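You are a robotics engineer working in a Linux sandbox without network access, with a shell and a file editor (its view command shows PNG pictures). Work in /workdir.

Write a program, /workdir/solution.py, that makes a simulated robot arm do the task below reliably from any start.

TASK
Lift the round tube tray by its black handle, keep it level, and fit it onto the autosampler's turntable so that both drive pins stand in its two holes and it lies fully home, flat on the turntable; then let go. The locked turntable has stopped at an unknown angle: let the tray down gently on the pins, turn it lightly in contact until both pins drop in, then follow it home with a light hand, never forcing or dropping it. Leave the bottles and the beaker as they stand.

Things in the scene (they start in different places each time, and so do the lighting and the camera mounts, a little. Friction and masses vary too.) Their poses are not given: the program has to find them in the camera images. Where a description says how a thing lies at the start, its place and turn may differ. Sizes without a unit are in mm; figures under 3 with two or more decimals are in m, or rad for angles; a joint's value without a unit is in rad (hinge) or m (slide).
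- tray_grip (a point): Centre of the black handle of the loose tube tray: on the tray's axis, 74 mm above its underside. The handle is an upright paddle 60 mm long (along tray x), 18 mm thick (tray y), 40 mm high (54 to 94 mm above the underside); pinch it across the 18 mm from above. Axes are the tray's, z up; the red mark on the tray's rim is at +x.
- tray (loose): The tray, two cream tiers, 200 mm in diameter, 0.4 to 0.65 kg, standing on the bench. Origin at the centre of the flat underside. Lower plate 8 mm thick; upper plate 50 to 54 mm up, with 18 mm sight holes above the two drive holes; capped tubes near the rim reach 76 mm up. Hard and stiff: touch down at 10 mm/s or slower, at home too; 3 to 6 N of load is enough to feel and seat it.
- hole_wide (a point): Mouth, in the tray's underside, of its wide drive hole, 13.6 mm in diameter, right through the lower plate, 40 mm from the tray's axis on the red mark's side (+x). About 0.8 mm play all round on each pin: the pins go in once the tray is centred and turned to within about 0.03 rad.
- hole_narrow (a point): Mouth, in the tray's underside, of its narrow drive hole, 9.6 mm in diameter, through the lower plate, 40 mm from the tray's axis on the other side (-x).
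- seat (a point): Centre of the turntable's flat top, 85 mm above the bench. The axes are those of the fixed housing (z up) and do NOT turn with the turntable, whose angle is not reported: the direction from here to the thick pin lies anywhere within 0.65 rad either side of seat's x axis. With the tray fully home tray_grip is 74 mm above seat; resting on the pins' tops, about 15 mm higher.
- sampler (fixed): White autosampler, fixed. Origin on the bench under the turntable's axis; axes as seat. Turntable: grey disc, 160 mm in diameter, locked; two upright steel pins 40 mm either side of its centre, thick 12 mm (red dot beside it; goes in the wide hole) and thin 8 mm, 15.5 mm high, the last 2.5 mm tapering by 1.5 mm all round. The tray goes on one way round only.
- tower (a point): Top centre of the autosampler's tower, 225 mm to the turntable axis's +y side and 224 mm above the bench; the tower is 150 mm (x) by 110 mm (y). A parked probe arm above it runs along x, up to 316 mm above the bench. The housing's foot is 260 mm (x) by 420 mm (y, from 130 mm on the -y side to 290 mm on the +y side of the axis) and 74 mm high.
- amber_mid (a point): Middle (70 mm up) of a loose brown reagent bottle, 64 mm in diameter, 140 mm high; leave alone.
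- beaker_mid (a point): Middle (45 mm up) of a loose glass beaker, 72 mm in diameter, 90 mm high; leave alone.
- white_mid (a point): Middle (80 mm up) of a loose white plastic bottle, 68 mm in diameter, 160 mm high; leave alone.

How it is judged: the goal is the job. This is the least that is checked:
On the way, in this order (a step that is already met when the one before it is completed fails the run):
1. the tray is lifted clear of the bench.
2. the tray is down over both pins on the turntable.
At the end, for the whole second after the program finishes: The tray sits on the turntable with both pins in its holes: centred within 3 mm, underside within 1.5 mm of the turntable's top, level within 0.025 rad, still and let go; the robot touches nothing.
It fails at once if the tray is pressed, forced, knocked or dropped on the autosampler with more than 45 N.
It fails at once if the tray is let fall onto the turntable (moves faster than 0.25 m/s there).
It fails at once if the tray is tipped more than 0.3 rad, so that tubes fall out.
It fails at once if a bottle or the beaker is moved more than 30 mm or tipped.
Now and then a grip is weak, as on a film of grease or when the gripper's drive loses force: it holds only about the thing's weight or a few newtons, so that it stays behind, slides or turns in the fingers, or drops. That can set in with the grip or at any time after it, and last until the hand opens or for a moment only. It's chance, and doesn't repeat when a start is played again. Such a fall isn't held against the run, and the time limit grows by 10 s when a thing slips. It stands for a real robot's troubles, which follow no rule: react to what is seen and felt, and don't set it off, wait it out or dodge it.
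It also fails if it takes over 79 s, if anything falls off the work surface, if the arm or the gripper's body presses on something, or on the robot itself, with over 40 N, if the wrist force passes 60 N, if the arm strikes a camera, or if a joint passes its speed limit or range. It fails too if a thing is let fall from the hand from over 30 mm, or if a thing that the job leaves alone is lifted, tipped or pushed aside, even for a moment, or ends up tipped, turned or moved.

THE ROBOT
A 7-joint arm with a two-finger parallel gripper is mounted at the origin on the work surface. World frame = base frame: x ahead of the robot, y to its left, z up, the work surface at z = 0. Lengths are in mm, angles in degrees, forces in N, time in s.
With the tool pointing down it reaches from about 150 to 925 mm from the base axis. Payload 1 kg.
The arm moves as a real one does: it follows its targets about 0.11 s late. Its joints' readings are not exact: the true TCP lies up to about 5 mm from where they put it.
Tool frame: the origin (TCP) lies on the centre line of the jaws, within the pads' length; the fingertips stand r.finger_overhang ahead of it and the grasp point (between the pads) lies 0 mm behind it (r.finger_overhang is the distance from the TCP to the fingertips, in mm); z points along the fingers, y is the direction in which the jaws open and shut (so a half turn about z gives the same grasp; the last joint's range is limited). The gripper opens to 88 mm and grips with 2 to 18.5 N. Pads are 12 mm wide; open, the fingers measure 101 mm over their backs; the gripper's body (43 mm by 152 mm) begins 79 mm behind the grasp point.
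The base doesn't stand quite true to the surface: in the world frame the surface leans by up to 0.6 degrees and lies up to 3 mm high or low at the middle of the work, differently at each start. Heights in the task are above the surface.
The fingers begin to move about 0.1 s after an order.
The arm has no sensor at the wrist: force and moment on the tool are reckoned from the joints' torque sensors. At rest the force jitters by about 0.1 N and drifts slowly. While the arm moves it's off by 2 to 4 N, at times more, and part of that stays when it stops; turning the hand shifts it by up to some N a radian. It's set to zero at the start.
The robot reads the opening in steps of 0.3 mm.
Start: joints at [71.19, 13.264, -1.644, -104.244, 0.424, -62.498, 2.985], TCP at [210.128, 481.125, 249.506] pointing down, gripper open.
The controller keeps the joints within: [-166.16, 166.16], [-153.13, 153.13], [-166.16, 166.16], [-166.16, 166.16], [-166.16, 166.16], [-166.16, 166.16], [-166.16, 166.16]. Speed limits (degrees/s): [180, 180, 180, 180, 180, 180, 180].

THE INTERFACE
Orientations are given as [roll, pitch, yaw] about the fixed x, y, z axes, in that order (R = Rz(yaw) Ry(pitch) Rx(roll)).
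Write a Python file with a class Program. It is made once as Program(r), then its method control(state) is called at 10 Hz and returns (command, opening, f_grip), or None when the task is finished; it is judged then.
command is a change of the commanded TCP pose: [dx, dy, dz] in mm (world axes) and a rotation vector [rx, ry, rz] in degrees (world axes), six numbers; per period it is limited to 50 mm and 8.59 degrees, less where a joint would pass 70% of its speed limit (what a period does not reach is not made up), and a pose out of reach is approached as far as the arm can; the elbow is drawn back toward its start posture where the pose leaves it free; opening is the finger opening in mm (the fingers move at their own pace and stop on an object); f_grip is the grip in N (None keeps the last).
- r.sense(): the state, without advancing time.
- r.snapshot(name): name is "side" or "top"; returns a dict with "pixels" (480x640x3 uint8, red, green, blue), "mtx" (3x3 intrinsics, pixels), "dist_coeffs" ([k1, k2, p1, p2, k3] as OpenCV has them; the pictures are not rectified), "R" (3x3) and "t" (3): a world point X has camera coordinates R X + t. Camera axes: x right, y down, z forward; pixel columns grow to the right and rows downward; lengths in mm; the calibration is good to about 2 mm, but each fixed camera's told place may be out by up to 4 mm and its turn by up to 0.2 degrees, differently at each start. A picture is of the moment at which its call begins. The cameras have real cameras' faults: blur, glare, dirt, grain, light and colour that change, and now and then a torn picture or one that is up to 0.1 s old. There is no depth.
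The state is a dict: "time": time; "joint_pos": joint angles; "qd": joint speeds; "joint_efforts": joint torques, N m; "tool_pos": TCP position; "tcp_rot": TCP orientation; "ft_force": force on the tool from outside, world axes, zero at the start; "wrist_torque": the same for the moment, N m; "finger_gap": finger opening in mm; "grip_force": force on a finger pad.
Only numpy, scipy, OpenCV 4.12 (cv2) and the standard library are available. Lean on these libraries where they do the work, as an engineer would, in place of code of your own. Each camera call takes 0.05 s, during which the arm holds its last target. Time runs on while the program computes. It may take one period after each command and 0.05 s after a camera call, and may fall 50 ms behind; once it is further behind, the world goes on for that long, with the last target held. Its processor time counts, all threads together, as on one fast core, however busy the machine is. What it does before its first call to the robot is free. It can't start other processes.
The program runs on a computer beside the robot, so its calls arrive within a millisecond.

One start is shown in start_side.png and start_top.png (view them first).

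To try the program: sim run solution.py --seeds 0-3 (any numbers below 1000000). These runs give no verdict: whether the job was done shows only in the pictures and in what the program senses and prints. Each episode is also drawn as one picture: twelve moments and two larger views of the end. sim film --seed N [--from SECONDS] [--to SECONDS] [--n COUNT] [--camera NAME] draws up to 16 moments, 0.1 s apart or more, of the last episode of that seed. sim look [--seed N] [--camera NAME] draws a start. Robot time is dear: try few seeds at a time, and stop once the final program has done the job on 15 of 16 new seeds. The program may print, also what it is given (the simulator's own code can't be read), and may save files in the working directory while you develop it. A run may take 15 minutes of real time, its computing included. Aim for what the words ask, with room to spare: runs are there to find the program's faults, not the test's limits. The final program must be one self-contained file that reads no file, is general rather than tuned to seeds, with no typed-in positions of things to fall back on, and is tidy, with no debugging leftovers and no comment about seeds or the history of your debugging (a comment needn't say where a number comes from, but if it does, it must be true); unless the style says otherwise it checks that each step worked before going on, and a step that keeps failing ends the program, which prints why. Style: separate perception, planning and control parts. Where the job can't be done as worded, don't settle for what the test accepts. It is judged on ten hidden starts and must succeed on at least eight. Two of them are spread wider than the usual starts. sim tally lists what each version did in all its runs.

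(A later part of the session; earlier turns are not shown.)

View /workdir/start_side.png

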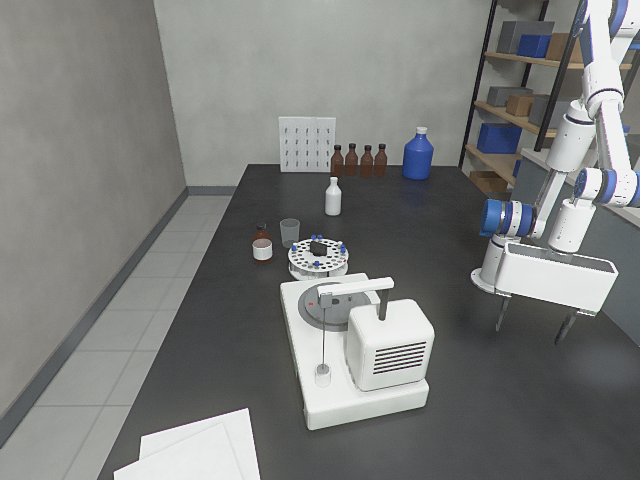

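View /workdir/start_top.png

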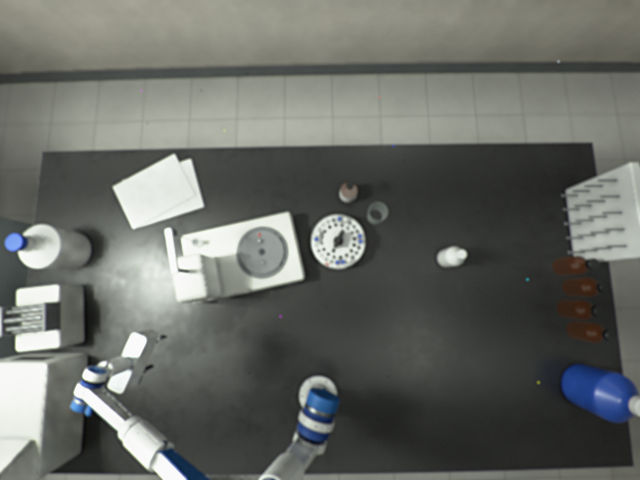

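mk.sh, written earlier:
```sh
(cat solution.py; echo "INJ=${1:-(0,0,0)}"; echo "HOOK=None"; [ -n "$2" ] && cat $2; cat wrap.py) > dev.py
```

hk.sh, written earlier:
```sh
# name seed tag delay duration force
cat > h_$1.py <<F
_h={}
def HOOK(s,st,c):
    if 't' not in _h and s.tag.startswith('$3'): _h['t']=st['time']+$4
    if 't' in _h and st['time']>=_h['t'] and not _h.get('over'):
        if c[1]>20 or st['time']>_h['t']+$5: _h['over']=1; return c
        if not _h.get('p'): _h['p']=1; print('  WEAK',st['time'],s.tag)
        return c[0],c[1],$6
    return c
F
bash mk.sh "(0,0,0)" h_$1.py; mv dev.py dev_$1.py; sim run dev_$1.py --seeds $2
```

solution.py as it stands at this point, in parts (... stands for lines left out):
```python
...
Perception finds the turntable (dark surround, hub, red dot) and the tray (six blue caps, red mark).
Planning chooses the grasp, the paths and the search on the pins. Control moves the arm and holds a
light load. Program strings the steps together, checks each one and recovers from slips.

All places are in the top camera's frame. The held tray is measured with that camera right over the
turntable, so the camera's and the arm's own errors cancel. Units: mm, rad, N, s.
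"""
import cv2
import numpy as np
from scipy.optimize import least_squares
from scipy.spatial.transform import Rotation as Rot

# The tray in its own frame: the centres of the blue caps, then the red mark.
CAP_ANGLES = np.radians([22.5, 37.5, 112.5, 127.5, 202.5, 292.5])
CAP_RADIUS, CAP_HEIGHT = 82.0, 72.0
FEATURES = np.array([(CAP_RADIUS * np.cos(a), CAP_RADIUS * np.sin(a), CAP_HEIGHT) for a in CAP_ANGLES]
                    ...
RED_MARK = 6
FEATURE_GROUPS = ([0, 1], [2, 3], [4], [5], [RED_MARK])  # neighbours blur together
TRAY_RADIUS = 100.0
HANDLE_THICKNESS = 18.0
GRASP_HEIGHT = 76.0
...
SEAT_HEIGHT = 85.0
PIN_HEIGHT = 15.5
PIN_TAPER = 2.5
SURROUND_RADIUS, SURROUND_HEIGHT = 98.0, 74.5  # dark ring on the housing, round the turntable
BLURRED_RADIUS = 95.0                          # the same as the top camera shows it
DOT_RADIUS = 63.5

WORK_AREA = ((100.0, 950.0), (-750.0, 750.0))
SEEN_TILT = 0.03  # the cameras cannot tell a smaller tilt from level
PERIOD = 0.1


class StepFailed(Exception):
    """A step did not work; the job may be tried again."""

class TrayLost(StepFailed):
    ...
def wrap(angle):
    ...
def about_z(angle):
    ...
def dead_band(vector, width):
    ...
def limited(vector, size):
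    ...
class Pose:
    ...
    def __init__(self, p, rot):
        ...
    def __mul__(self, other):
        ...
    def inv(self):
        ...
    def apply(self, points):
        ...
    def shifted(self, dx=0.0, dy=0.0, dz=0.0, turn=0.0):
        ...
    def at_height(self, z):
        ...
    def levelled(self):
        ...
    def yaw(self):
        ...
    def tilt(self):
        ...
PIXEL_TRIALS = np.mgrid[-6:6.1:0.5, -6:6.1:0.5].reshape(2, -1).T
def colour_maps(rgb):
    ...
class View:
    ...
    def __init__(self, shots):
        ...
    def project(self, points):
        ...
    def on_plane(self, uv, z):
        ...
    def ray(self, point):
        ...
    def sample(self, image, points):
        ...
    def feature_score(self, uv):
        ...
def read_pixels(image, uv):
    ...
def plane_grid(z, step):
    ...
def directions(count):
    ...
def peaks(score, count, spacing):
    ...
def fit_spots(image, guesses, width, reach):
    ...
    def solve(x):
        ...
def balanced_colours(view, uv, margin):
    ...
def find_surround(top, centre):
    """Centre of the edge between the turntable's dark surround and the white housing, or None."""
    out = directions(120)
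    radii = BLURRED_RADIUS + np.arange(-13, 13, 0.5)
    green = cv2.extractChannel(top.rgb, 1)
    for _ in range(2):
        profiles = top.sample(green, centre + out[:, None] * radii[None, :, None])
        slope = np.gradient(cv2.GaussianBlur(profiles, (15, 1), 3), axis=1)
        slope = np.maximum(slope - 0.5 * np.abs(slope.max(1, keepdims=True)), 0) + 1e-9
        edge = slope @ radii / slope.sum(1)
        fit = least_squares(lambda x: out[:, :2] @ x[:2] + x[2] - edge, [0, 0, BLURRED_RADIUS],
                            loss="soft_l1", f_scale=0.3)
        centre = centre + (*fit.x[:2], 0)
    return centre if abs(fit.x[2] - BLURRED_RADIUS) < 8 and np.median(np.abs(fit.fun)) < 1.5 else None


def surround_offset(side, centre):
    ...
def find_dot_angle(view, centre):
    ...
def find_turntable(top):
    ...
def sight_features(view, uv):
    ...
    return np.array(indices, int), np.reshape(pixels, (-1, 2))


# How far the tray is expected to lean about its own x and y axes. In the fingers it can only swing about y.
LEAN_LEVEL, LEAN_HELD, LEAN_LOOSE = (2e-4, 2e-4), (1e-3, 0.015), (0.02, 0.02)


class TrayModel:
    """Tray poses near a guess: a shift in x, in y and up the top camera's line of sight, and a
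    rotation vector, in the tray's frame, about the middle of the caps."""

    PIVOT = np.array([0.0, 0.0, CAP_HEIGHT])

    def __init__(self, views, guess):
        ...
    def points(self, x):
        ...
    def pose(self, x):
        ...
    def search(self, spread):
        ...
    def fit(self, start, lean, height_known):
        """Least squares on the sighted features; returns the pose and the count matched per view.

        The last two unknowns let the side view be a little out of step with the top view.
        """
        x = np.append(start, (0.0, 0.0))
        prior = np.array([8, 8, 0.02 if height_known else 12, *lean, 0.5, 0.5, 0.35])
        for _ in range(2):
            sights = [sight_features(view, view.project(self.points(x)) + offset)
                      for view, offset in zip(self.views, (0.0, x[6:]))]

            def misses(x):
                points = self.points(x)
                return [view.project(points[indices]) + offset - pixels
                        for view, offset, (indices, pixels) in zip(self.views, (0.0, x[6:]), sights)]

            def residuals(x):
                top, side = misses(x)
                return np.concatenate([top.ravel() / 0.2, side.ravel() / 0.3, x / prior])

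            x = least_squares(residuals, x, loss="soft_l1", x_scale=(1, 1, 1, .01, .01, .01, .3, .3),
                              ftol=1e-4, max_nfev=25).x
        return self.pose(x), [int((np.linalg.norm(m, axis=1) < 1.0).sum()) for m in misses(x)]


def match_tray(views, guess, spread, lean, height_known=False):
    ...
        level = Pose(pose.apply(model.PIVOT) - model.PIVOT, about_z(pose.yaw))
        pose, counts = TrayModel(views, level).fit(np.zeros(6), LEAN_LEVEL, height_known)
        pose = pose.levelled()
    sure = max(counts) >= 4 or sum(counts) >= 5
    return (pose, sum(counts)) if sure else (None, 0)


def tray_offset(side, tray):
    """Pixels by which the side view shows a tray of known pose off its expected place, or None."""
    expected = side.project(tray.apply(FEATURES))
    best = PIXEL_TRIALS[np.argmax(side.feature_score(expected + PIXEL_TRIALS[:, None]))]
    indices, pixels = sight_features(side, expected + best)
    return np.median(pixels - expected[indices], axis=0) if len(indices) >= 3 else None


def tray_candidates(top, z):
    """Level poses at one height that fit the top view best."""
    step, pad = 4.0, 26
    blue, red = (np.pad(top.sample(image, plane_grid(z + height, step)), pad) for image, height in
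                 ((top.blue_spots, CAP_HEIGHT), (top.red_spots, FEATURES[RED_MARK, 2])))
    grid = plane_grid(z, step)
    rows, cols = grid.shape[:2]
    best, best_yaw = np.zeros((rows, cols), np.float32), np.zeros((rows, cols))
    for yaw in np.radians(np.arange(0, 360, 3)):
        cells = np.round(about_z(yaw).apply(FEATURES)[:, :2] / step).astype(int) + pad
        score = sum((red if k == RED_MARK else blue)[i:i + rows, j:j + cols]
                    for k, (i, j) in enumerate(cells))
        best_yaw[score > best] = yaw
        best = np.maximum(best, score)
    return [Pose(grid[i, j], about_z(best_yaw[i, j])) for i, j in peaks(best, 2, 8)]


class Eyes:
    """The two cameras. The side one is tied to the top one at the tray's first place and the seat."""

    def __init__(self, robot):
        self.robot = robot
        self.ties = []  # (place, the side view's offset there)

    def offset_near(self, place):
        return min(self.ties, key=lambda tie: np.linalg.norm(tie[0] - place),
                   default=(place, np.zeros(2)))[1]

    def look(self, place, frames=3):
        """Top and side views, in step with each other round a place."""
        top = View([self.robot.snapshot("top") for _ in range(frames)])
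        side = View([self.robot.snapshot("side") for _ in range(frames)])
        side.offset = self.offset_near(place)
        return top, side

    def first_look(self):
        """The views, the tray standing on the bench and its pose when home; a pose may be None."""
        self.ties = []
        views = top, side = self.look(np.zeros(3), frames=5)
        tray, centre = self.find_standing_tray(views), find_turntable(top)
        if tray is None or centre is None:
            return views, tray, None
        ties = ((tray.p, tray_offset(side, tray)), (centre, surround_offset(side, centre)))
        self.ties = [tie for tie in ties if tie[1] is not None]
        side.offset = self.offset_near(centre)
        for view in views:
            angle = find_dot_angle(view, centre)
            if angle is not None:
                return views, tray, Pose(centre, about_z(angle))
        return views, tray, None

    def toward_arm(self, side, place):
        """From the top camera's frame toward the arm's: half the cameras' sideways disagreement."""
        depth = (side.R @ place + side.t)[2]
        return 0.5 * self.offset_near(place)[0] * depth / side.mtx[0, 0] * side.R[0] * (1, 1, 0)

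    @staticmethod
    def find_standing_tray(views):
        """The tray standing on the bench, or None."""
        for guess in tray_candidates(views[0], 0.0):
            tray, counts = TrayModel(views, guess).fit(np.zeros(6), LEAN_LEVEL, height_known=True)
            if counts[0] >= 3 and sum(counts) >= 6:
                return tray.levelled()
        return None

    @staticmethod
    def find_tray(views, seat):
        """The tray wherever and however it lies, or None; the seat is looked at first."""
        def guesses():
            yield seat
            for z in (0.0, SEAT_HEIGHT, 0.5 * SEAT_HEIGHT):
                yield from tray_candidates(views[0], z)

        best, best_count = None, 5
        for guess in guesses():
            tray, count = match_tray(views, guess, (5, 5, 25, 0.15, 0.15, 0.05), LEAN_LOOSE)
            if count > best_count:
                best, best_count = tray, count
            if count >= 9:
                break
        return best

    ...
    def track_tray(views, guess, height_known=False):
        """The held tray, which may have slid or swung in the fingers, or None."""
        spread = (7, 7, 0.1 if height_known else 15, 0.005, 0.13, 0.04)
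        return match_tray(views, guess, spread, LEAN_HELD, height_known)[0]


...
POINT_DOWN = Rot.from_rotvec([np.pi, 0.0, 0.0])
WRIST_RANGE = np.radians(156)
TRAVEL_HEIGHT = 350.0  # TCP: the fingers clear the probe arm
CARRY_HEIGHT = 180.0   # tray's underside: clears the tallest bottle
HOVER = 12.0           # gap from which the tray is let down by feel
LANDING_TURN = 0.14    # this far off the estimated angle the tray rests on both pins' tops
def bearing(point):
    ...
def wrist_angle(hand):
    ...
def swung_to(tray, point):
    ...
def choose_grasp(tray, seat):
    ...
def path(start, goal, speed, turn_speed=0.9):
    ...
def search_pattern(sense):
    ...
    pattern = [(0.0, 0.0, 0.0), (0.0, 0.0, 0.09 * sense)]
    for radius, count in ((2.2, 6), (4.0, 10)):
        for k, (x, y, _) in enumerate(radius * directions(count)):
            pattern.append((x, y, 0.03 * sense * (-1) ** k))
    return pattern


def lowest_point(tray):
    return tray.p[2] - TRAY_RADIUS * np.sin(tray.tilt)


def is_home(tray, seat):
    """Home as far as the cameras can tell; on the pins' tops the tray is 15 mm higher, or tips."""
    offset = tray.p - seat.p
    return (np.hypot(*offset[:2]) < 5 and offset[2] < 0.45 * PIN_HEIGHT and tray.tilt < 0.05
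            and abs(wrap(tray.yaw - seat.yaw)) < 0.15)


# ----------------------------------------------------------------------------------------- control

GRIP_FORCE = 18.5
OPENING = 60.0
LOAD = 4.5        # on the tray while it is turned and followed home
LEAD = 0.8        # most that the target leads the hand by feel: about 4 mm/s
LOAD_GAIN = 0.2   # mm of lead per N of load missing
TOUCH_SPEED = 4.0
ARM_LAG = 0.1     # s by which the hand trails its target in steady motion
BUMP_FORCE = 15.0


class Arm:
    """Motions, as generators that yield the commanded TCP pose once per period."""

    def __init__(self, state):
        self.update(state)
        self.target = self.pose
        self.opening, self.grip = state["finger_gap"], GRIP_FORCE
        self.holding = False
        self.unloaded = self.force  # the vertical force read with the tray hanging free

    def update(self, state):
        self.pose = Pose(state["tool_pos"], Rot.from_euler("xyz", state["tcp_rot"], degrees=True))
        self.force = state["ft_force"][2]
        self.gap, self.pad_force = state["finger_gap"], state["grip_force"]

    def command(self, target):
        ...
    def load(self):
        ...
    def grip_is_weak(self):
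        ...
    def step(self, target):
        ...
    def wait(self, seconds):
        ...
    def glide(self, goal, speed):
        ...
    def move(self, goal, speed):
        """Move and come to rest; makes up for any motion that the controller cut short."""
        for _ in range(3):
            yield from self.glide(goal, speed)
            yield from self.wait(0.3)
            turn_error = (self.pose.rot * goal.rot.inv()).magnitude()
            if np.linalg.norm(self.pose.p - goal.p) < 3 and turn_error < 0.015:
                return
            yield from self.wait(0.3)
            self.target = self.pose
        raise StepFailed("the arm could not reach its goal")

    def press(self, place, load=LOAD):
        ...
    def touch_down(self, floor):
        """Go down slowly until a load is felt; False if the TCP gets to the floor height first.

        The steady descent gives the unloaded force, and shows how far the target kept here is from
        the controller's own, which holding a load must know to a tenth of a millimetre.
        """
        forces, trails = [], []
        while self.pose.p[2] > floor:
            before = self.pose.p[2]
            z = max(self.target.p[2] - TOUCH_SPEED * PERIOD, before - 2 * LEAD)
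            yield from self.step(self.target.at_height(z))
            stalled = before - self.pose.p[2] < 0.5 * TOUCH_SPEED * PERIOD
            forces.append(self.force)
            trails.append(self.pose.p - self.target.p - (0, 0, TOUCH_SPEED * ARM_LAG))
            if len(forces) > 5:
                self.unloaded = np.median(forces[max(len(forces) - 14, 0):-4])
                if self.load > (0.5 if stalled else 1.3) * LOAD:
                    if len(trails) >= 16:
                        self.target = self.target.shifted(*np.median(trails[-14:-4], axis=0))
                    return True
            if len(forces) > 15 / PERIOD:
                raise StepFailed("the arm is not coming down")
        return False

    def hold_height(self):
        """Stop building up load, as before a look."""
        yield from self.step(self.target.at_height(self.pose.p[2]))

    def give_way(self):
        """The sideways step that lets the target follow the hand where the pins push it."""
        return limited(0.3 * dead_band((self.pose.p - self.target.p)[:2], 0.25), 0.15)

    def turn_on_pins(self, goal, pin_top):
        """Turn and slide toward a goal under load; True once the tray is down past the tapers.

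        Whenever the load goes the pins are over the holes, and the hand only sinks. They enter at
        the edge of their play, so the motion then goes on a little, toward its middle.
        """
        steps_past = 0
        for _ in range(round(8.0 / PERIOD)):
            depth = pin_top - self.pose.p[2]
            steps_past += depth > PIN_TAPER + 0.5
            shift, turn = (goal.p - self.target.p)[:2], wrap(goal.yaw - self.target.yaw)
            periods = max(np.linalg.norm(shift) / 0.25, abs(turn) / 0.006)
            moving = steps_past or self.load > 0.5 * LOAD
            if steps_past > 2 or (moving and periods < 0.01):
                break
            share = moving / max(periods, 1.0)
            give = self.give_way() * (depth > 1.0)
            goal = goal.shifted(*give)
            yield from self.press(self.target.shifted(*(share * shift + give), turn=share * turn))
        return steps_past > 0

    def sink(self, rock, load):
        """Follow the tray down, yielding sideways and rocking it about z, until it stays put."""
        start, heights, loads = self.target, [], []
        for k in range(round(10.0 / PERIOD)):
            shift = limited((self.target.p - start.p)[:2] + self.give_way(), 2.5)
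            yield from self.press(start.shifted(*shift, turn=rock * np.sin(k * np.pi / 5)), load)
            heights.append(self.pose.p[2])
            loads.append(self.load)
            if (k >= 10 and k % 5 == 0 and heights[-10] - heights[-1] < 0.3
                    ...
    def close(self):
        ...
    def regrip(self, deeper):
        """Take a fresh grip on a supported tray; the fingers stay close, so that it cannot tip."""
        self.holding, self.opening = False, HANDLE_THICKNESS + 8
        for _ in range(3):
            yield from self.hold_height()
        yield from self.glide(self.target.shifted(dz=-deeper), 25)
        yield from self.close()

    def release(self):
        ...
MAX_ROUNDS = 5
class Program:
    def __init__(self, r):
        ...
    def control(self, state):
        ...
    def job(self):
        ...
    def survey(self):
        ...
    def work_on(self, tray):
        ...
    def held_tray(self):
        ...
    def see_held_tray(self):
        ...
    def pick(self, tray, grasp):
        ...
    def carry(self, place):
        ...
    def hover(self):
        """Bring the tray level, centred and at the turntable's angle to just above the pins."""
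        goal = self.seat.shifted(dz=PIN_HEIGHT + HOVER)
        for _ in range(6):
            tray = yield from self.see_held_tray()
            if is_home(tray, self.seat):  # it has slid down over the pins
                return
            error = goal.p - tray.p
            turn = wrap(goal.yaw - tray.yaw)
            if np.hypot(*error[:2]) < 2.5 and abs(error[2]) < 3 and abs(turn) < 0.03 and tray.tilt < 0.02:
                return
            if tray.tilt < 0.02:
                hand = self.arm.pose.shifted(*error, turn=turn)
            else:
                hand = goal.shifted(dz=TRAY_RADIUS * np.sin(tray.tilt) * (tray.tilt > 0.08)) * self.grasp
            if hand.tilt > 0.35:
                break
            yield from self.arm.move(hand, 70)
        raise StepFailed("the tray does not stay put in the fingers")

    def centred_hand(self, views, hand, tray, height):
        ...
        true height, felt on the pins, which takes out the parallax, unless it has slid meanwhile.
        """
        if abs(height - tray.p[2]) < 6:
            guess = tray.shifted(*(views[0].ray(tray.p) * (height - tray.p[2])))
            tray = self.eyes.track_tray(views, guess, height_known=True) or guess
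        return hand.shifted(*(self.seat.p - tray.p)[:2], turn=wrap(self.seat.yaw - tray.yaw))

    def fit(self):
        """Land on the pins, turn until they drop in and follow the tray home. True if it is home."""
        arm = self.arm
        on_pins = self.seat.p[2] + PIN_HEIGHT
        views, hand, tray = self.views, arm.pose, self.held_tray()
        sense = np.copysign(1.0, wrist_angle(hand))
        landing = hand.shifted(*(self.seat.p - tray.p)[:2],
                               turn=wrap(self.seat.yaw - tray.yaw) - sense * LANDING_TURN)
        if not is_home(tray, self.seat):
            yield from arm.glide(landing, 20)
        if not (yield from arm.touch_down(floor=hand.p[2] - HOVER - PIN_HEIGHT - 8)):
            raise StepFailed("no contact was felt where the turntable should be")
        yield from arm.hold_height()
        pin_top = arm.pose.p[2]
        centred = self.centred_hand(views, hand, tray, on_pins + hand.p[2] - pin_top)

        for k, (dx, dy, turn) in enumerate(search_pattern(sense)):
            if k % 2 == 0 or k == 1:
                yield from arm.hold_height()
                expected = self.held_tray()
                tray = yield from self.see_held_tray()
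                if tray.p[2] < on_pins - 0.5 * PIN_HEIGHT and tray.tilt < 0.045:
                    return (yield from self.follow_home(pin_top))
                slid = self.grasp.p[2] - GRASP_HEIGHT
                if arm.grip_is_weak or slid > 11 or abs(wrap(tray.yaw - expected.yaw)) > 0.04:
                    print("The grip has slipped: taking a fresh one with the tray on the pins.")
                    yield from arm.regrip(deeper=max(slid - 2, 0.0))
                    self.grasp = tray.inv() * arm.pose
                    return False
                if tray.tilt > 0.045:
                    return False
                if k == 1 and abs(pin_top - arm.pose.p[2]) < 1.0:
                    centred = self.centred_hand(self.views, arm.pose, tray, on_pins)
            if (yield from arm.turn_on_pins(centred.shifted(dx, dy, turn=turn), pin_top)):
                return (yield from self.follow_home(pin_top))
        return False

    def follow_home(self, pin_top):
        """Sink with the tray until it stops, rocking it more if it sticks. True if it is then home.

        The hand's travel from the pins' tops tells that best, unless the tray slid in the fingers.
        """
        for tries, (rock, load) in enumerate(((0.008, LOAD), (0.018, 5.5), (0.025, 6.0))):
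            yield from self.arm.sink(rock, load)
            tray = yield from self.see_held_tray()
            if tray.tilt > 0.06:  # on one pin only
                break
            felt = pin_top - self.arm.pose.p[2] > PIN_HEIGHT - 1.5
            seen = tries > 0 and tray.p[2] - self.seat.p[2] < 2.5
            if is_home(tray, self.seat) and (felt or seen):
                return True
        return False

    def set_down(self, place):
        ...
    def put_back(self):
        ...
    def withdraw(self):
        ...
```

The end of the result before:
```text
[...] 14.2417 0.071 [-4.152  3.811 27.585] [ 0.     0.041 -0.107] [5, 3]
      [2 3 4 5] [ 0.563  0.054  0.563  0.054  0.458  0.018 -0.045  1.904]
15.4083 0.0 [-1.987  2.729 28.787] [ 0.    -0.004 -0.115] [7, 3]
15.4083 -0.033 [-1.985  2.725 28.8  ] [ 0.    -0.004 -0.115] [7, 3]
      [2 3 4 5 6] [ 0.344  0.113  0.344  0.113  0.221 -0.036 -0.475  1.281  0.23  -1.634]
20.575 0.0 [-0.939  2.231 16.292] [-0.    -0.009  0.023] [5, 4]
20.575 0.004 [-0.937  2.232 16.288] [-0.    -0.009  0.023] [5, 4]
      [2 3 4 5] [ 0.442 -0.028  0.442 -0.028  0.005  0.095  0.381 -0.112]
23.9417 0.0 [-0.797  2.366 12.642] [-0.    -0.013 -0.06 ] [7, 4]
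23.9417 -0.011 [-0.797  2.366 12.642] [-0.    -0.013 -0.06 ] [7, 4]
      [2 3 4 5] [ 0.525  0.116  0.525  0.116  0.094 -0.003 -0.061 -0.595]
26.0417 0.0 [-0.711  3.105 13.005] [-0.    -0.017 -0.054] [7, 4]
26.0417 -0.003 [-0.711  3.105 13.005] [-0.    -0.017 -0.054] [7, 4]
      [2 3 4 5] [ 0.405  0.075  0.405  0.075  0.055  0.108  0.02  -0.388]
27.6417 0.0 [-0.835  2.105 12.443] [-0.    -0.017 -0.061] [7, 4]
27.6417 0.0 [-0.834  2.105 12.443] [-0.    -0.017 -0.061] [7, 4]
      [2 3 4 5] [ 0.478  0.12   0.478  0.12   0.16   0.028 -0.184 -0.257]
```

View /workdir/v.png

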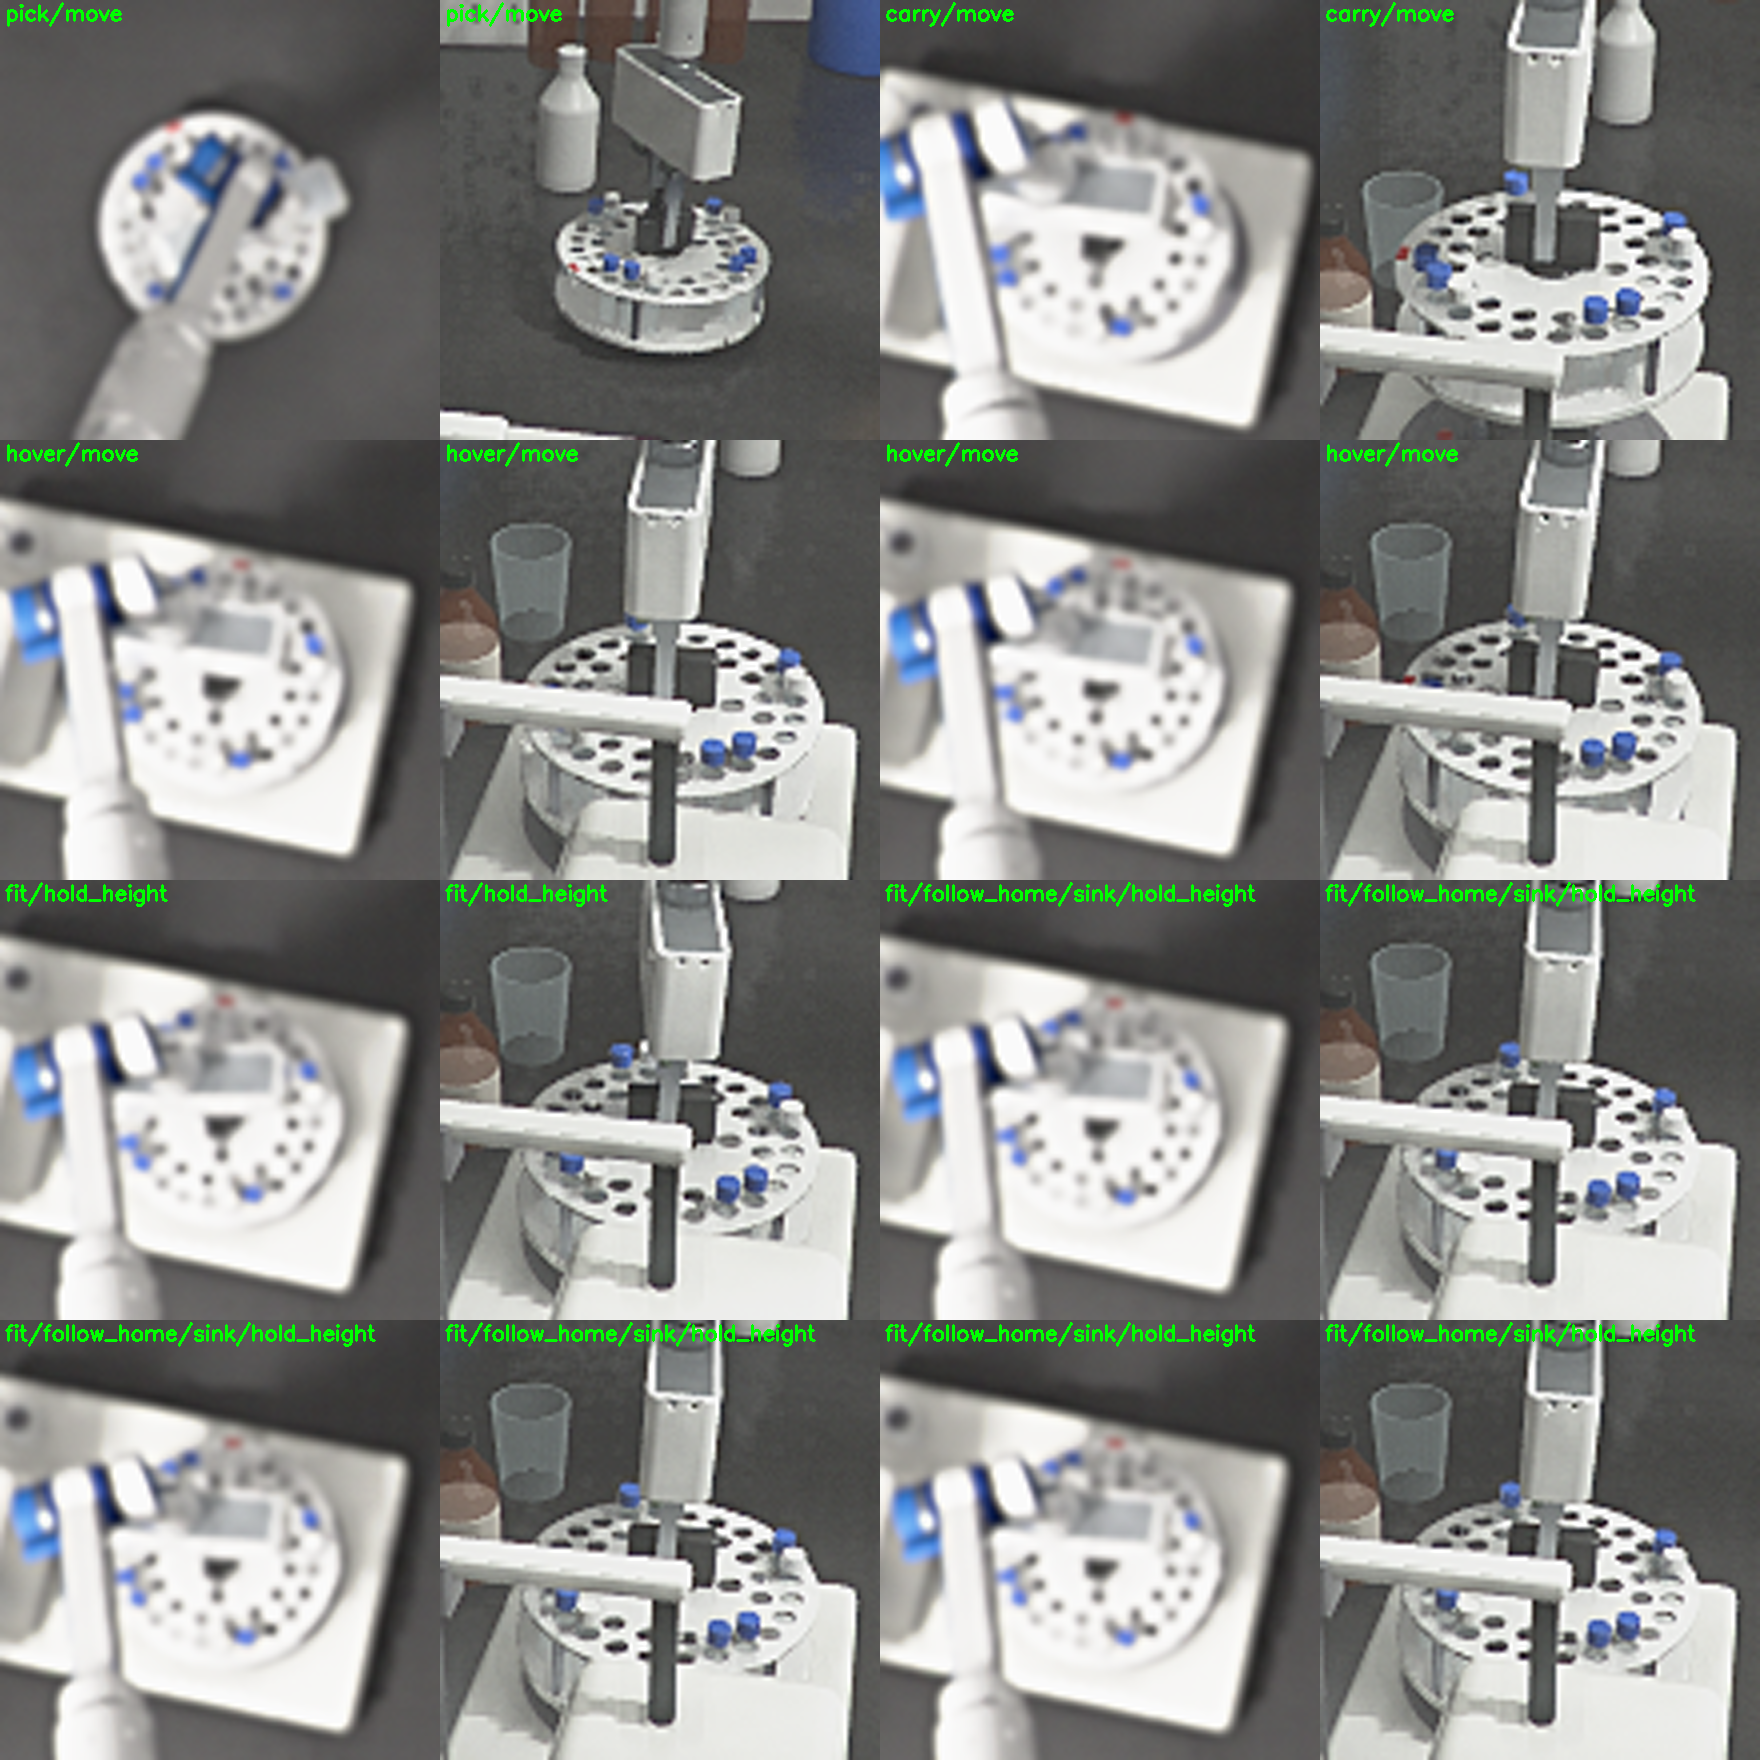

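```bash
cd /workdir; python3 - <<'E'
s=open('solution.py').read()
def rep(a,b):
    global s
    assert s.count(a)==1,(a,s.count(a)); s=s.replace(a,b)
def between(a,b,new):
    global s
    assert s.count(a)==1,a
    i=s.index(a); j=s.index(b,i); s=s[:i]+new+s[j:]
rep("SEEN_TILT = 0.03 ","SEEN_TILT = 0.04 ")
rep("import cv2\n","from collections import namedtuple\n\nimport cv2\n")
rep("class TrayModel:",'''# counts: features matched in each view; score: the same in all, each weighted by how well it fits.
TrayFit = namedtuple("TrayFit", "pose counts score")


class TrayModel:''')
rep("Least squares on the sighted features; returns the pose and the count matched per view.","Robust least squares on the features sighted near a starting pose; returns a TrayFit.")
rep("        for _ in range(2):\n            sights","        for loss in (\"soft_l1\", \"cauchy\"):\n            sights")
rep('residuals, x, loss="soft_l1"','residuals, x, loss=loss')
between("        return self.pose(x), [int(","def tray_offset",'''        errors = [np.linalg.norm(miss, axis=1) for miss in misses(x)]
        return TrayFit(self.pose(x), [int((e < 1).sum()) for e in errors],
                       np.maximum(1 - np.concatenate(errors) ** 2, 0).sum())


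def match_tray(views, guess, spread, lean, height_known=False):
    """The best TrayFit near a guess, or None.

    A half-hidden cap looks like a tilt, so the tray counts as level unless several features deny it.
    """
    model = TrayModel(views, guess)
    fit = model.fit(np.zeros(6), lean, height_known)
    if min(fit.counts) < 4 or sum(fit.counts) < 10:
        fit = max(fit, model.fit(model.search(spread), lean, height_known), key=lambda f: f.score)
    level = Pose(fit.pose.apply(model.PIVOT) - model.PIVOT, about_z(fit.pose.yaw))
    level_fit = TrayModel(views, level).fit(np.zeros(6), LEAN_LEVEL, height_known)
    if fit.pose.tilt < SEEN_TILT or fit.score < level_fit.score + 1.3:
        fit = level_fit._replace(pose=level_fit.pose.levelled())
    return fit if max(fit.counts) >= 4 or sum(fit.counts) >= 5 else None


''')
rep("tray, counts = TrayModel(views, guess).fit(","tray, counts, _ = TrayModel(views, guess).fit(")
between("        best, best_count = None, 5","    @staticmethod\n    def track_tray",'''        best, best_score = None, 5.0
        for guess in guesses():
            fit = match_tray(views, guess, (5, 5, 25, 0.15, 0.15, 0.05), LEAN_LOOSE)
            if fit is not None and fit.score > best_score:
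                best, best_score = fit.pose, fit.score
            if best_score > 8:
                break
        return best

''')
rep("        return match_tray(views, guess, spread, LEAN_HELD, height_known)[0]","        fit = match_tray(views, guess, spread, LEAN_HELD, height_known)\n        return None if fit is None else fit.pose")
rep("def lowest_point(",'''def swing_pattern(sense):
    """The same for when one pin is in: a turn about it, onward and then back."""
    return [(0.0, 0.0, 0.12 * sense), (0.0, 0.0, -0.12 * sense)]


def lowest_point(''')
rep("BUMP_FORCE = 15.0","BOTH_PINS_IN = 6.0  # a tray that hangs on one pin's top cannot sink this far\nMAX_TWIST = 0.6   # N m\nBUMP_FORCE = 15.0")
rep('self.force = state["ft_force"][2]','self.force, self.twist = state["ft_force"][2], state["wrist_torque"][2]')
rep("self.unloaded = self.force  # the vertical force read with the tray hanging free\n","self.unloaded, self.untwisted = self.force, self.twist  # as read with the tray hanging free\n")
rep("                    if len(trails) >= 16:","                    self.untwisted = self.twist\n                    if len(trails) >= 16:")
rep("limited(0.3 * dead_band((self.pose.p - self.target.p)[:2], 0.25), 0.15)","limited(0.4 * dead_band((self.pose.p - self.target.p)[:2], 0.2), 0.25)")
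between("    def turn_on_pins(","    def sink(",'''    def turn_on_pins(self, goal, pin_top):
        """Turn and slide toward a goal under load; True once both pins are in.

        Whenever the load goes a pin is over its hole, and the hand only sinks. Once a pin has caught,
        the hand yields sideways, so that the tray turns about that pin.
        """
        for _ in range(round(8.0 / PERIOD)):
            depth = pin_top - self.pose.p[2]
            if depth > BOTH_PINS_IN:
                return True
            caught = depth > PIN_TAPER
            shift = np.zeros(2) if caught else (goal.p - self.target.p)[:2]
            turn = wrap(goal.yaw - self.target.yaw)
            periods = max(np.linalg.norm(shift) / SLIDE_SPEED,
                          abs(turn) / (0.6 * TURN_SPEED if caught else TURN_SPEED)) / PERIOD
            loaded = self.load > 0.5 * LOAD
            if (loaded and periods < 0.01) or np.sign(turn) * (self.untwisted - self.twist) > MAX_TWIST:
                break
            share = loaded / max(periods, 1.0)
            give = self.give_way() * (depth > 1.0)
            goal = goal.shifted(*give)
            yield from self.press(self.target.shifted(*(share * shift + give), turn=share * turn))
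        return False

''')
rep("TOUCH_SPEED = 4.0\n","TOUCH_SPEED, SLIDE_SPEED, TURN_SPEED = 4.0, 2.5, 0.06\n")
rep("        for _ in range(3):\n            yield from self.hover()\n            if (yield from self.fit()):","        for side in (1, -1, 1):\n            yield from self.hover()\n            if (yield from self.fit(sense=side * np.copysign(1.0, wrist_angle(self.arm.pose)))):")
rep("    def fit(self):\n",'    def fit(self, sense):\n')
rep("        sense = np.copysign(1.0, wrist_angle(hand))\n","")
between("        for k, (dx, dy, turn) in enumerate(search_pattern","    def follow_home",'''        return (yield from self.turn_until_in(centred, pin_top, sense)) and (yield from self.follow_home(pin_top))

    def turn_until_in(self, centred, pin_top, sense):
        """Search on the pins, watching the grip between legs. True once both pins are in."""
        arm = self.arm
        on_pins = self.seat.p[2] + PIN_HEIGHT
        legs, done, one_in = search_pattern(sense), 0, False
        while legs:
            if one_in or done == 1 or done % 2 == 0:
                yield from arm.hold_height()
                expected = self.held_tray()
                tray = yield from self.see_held_tray()
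                if tray.p[2] < on_pins - 0.55 * PIN_HEIGHT and tray.tilt < 0.06:
                    return True
                slid = self.grasp.p[2] - GRASP_HEIGHT
                if arm.grip_is_weak or slid > 11 or abs(wrap(tray.yaw - expected.yaw)) > 0.05:
                    print("The grip has slipped: taking a fresh one with the tray on the pins.")
                    yield from arm.regrip(deeper=max(slid - 2, 0.0))
                    self.grasp = tray.inv() * arm.pose
                    return False
                if tray.tilt > 0.06 and not one_in:
                    return False
                if done == 1 and abs(pin_top - arm.pose.p[2]) < 1.0:
                    centred = self.centred_hand(self.views, arm.pose, tray, on_pins)
            dx, dy, turn = legs.pop(0)
            if (yield from arm.turn_on_pins(centred.shifted(dx, dy, turn=turn), pin_top)):
                return True
            done += 1
            if not one_in and pin_top - arm.pose.p[2] > PIN_TAPER:
                legs, one_in = swing_pattern(sense), True
        return False

''')
rep('''        centred = self.centred_hand(views, hand, tray, on_pins + hand.p[2] - pin_top)

        return (yield from self.turn_until_in(centred, pin_top, sense)) and (yield from self.follow_home(pin_top))
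''','''        centred = self.centred_hand(views, hand, tray, on_pins + hand.p[2] - pin_top)
        if not (yield from self.turn_until_in(centred, pin_top, sense)):
            return False
        return (yield from self.follow_home(pin_top))
''')
rep("            if tray.tilt > 0.06:  # on one pin only\n                break\n","")
rep("pin_top - self.arm.pose.p[2] > PIN_HEIGHT - 1.5","pin_top - self.arm.pose.p[2] > PIN_HEIGHT - 1.5 - 0.5 * tries")
rep("tries > 0 and tray.p[2] - self.seat.p[2] < 2.5","tries > 0 and tray.p[2] - self.seat.p[2] < 1.5 + tries")
rep("and tray.tilt < 0.05\n            and","and tray.tilt < 0.06\n            and")
s=s.replace("tray.tilt < 0.02","tray.tilt < SEEN_TILT")
open('solution.py','w').write(s)
E
bash mk.sh "(-2,2.5,0.05)"; sim run dev.py --seeds 10; bash mk.sh "(0.5,-4,-0.04)"; sim run dev.py --seeds 5; bash hk.sh C 4 fit/touch 0.3 99 2; bash hk.sh D 7 hover 0.0 99 2
```

```text
seed 10: stopped at 79.00 s: out of time (79.0 s, 1.07 s of it while the program computed)
  peaks (forces smoothed over 0.04 s; joint_speed as a share of its limit): {'wrist_N': 6.84, 'joint_speed': 0.31}
  printed:
      ties [array([0.39, 0.79]), array([0.98, 0.59])]
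      0.7 survey [ 405.11 -253.98   -0.  ] 0.41 seat [585.86 164.9   85.  ] -0.11 rel [-180.75 -418.88  -85.  ] 0.523 tilt 0.000
      8.6 pick see [-182.19 -416.97  -65.38] 0.531 tilt 0.000 [ 0.43 -1.98 77.18] z 96.8
      12.9 hover see [-2.48  4.04 94.84] -0.005 tilt 0.000 [ 3.43 -5.78 78.11] z 257.9
      14.7 hover see [ 0.33  0.41 30.11] -0.001 tilt 0.000 [ 3.34 -5.44 76.37] z 191.1
      20.2 fit/turn_until_in see [ 0.3  -0.17 15.76] 0.142 tilt 0.000 [ 2.78 -5.33 76.4 ] z 177.2
      23.2 fit/turn_until_in see [-0.6  -0.43 15.77] 0.001 tilt 0.000 [ 3.66 -5.14 76.3 ] z 177.1
      25.4 fit/turn_until_in see [-0.33  0.2  15.89] -0.095 tilt 0.000 [ 4.44 -5.17 76.27] z 177.1
      28.2 fit/turn_until_in see [ 1.59  1.74 14.29] 0.029 tilt 0.000 [ 3.3  -5.26 77.42] z 176.7
      30.7 fit/turn_until_in see [-1.63  1.21 14.18] 0.046 tilt 0.000 [ 2.71 -5.3  77.8 ] z 176.9
      34.6 fit/turn_until_in see [-0.46 -2.   10.32] -0.006 tilt 0.000 [ 3.01 -5.67 78.15] z 173.5
    The grip has slipped: taking a fresh one with the tray on the pins.
      37.2 hover see [ 2.95 -2.43 17.14] -0.036 tilt 0.000 [-0.38 -5.19 88.38] z 190.7
      38.3 hover see [ 0.44 -0.07 28.07] 0.003 tilt 0.000 [-0.75 -5.21 88.29] z 201.4
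      42.8 fit/turn_until_in see [-0.03  0.05 15.57] -0.143 tilt 0.000 [ 0.53 -5.08 88.53] z 189.1
    The grip has slipped: taking a fresh one with the tray on the pins.
      45.3 hover see [-0.63 -0.12 26.78] -0.133 tilt 0.000 [-0.09 -5.38 78.09] z 190.6
      46.4 hover see [ 1.02  0.17 28.4 ] -0.000 tilt 0.000 [-0.91 -5.23 78.32] z 191.6
      51.0 fit/turn_until_in see [ 0.62  0.28 15.92] 0.141 tilt 0.000 [-1.83 -5.27 78.12] z 179.1
      54.0 fit/turn_until_in see [-0.25 -0.31 15.1 ] 0.001 tilt 0.000 [-0.98 -5.21 78.8 ] z 178.9
      56.2 fit/turn_until_in see [-3.73  1.08 13.65] -0.086 tilt 0.059 [-1.3  -5.78 80.44] z 179.0
      58.7 fit/turn_until_in see [ 1.79  1.63 14.34] 0.029 tilt 0.000 [-1.37 -5.04 79.11] z 178.4
      61.3 fit/turn_until_in see [-1.56  1.99 14.64] 0.090 tilt 0.000 [-2.05 -5.41 79.  ] z 178.6
    The grip has slipped: taking a fresh one with the tray on the pins.
    Trying again: the pins did not go in.
      68.4 put_back/set_down see [-180.74 -422.63  -27.45] -0.759 tilt 0.136 [ 6.42 -4.63 79.66] z 137.7
seed 10 drawn, picture: /workdir/pics/film_25_10.png
1 run
seed 5: ran (42.41 s, 0.51 s of it while the program computed)
  peaks (forces smoothed over 0.04 s; joint_speed as a share of its limit): {'wrist_N': 5.12, 'joint_speed': 0.46}
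  printed:
      ties [array([-0.6 ,  1.55]), array([0.44, 0.31])]
      0.7 survey [ 564.65 -308.64   -0.  ] 1.73 seat [573.65 215.94  85.  ] -0.74 rel [  -9.   -524.58  -85.  ] 2.472 tilt 0.000
      8.9 pick see [  -6.77 -524.04  -64.64] 2.472 tilt 0.000 [-0.54  0.81 75.71] z 96.2
      15.2 hover see [-2.61  4.46 92.21] 0.003 tilt 0.000 [ 4.49 -0.97 78.55] z 255.7
      16.9 hover see [-1.02  0.4  27.02] 0.004 tilt 0.000 [ 4.86 -1.15 78.41] z 191.0
      20.9 fit/turn_until_in see [ 0.31  0.46 14.76] -0.143 tilt 0.000 [ 5.45 -0.84 80.74] z 180.6
      23.9 fit/turn_until_in see [-0.14  0.39 16.09] -0.003 tilt 0.000 [ 5.5  -0.76 79.16] z 180.3
      26.0 fit/turn_until_in see [ 1.26  0.25 14.68] 0.090 tilt 0.000 [ 4.86 -2.02 80.55] z 180.2
      28.6 fit/turn_until_in see [ 2.08  1.97 14.19] -0.036 tilt 0.000 [ 5.06 -1.61 81.13] z 180.3
      35.6 fit/follow_home see [-1.01  1.98 -1.46] 0.017 tilt 0.000 [ 4.81 -1.42 81.46] z 165.0
      41.1 survey [572.86 217.88  83.87] -0.71 seat [573.65 215.94  85.  ] -0.74 rel [-0.79  1.95 -1.13] 0.033 tilt 0.000
    Done: the tray is home on the turntable.
      log 18001 max|q7| 118
seed 5 drawn, picture: /workdir/pics/film_26_5.png
1 run
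seed 4: ran (42.87 s, 0.97 s of it while the program computed)
  peaks (forces smoothed over 0.04 s; joint_speed as a share of its limit): {'wrist_N': 7.13, 'joint_speed': 0.3}
  printed:
      ties [array([ 0.14, -1.21]), array([ 0.58, -1.35])]
      0.7 survey [ 475.28 -184.63    0.  ] -2.81 seat [585.49 194.3   85.  ] -0.09 rel [-110.21 -378.93  -85.  ] -2.721 tilt 0.000
      10.4 pick see [-111.91 -373.64  -64.58] -2.707 tilt 0.000 [-0.    5.1  75.83] z 96.6
      15.6 hover see [ 3.92 10.16 96.95] -0.005 tilt 0.000 [-2.95 -5.25 74.28] z 256.2
      17.3 hover see [-0.82  0.57 27.06] -0.004 tilt 0.000 [-2.57 -5.15 74.63] z 187.0
      WEAK 17.9917 fit/touch_down
      19.0 fit/turn_until_in see [ 0.13  1.16 15.7 ] 0.143 tilt 0.000 [-2.87 -5.61 86.62] z 187.3
    The grip has slipped: taking a fresh one with the tray on the pins.
      21.5 hover see [-1.49  0.07 21.26] 0.118 tilt 0.122 [ 7.84 -5.67 84.94] z 192.6
      22.8 hover see [-0.84  0.7  40.41] 0.003 tilt 0.000 [ 8.81 -5.36 85.09] z 210.0
      24.0 hover see [ 0.5  -0.05 27.53] 0.003 tilt 0.000 [ 8.72 -5.61 84.8 ] z 197.2
      28.1 fit/turn_until_in see [ 0.95  1.44 16.75] -0.141 tilt 0.000 [ 9.47 -5.36 85.24] z 187.0
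      36.7 fit/follow_home see [-0.63 -1.45  1.83] 0.007 tilt 0.000 [ 8.89 -5.46 83.66] z 170.5
      41.6 survey [584.57 193.08  85.44] -0.07 seat [585.49 194.3   85.  ] -0.09 rel [-0.92 -1.22  0.44] 0.015 tilt 0.000
    Done: the tray is home on the turntable.
      log 21241 max|q7| 142
seed 4 drawn, picture: /workdir/pics/film_27_4.png
1 run
seed 7: ran (65.08 s, 2.27 s of it while the program computed)
  peaks (forces smoothed over 0.04 s; joint_speed as a share of its limit): {'wrist_N': 5.55, 'joint_speed': 0.44}
  printed:
      ties [array([-0.17,  0.32]), array([-0.1 , -0.65])]
      0.7 survey [ 531.86 -200.35   -0.  ] 1.43 seat [556.1  229.49  85.  ] -0.39 rel [ -24.24 -429.84  -85.  ] 1.826 tilt 0.000
      8.5 pick see [ -20.31 -430.29  -65.12] 1.828 tilt 0.000 [-0.07  3.29 76.18] z 96.3
      WEAK 12.9583 hover
      13.4 hover see [-1.54  8.58 92.1 ] 0.003 tilt 0.000 [ 4.04 -3.53 79.27] z 256.3
    Trying again: the tray slipped out of the fingers.
      18.0 survey [607.79 255.21  94.78] -0.19 seat [556.1  229.49  85.  ] -0.39 rel [51.68 25.72  9.78] 0.207 tilt 0.181
    Trying again: the tray slipped out of the fingers.
      30.9 survey [607.89 253.21  94.45] -0.17 seat [556.1  229.49  85.  ] -0.39 rel [51.79 23.72  9.45] 0.226 tilt 0.178
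      38.5 pick see [51.41 24.42 49.41] 0.229 tilt 0.000 [-3.26 -2.73 73.17] z 207.5
      40.4 hover see [ 0.54  0.29 92.33] -0.000 tilt 0.000 [-3.26 -3.13 76.1 ] z 253.2
      42.2 hover see [-0.18  0.85 26.2 ] -0.006 tilt 0.000 [-2.86 -3.81 77.23] z 188.2
      46.3 fit/turn_until_in see [ 0.57  0.48 15.3 ] 0.142 tilt 0.000 [-3.31 -3.67 77.3 ] z 177.6
      57.8 fit/follow_home see [-0.56 -1.16  1.51] 0.016 tilt 0.000 [-2.81 -3.23 75.14] z 161.6
      63.8 survey [555.76 228.53  85.55] -0.38 seat [556.1  229.49  85.  ] -0.39 rel [-0.34 -0.95  0.55] 0.016 tilt 0.000
    Done: the tray is home on the turntable.
      log 24715 max|q7| 138
seed 7 drawn, picture: /workdir/pics/film_28_7.png
1 run
```

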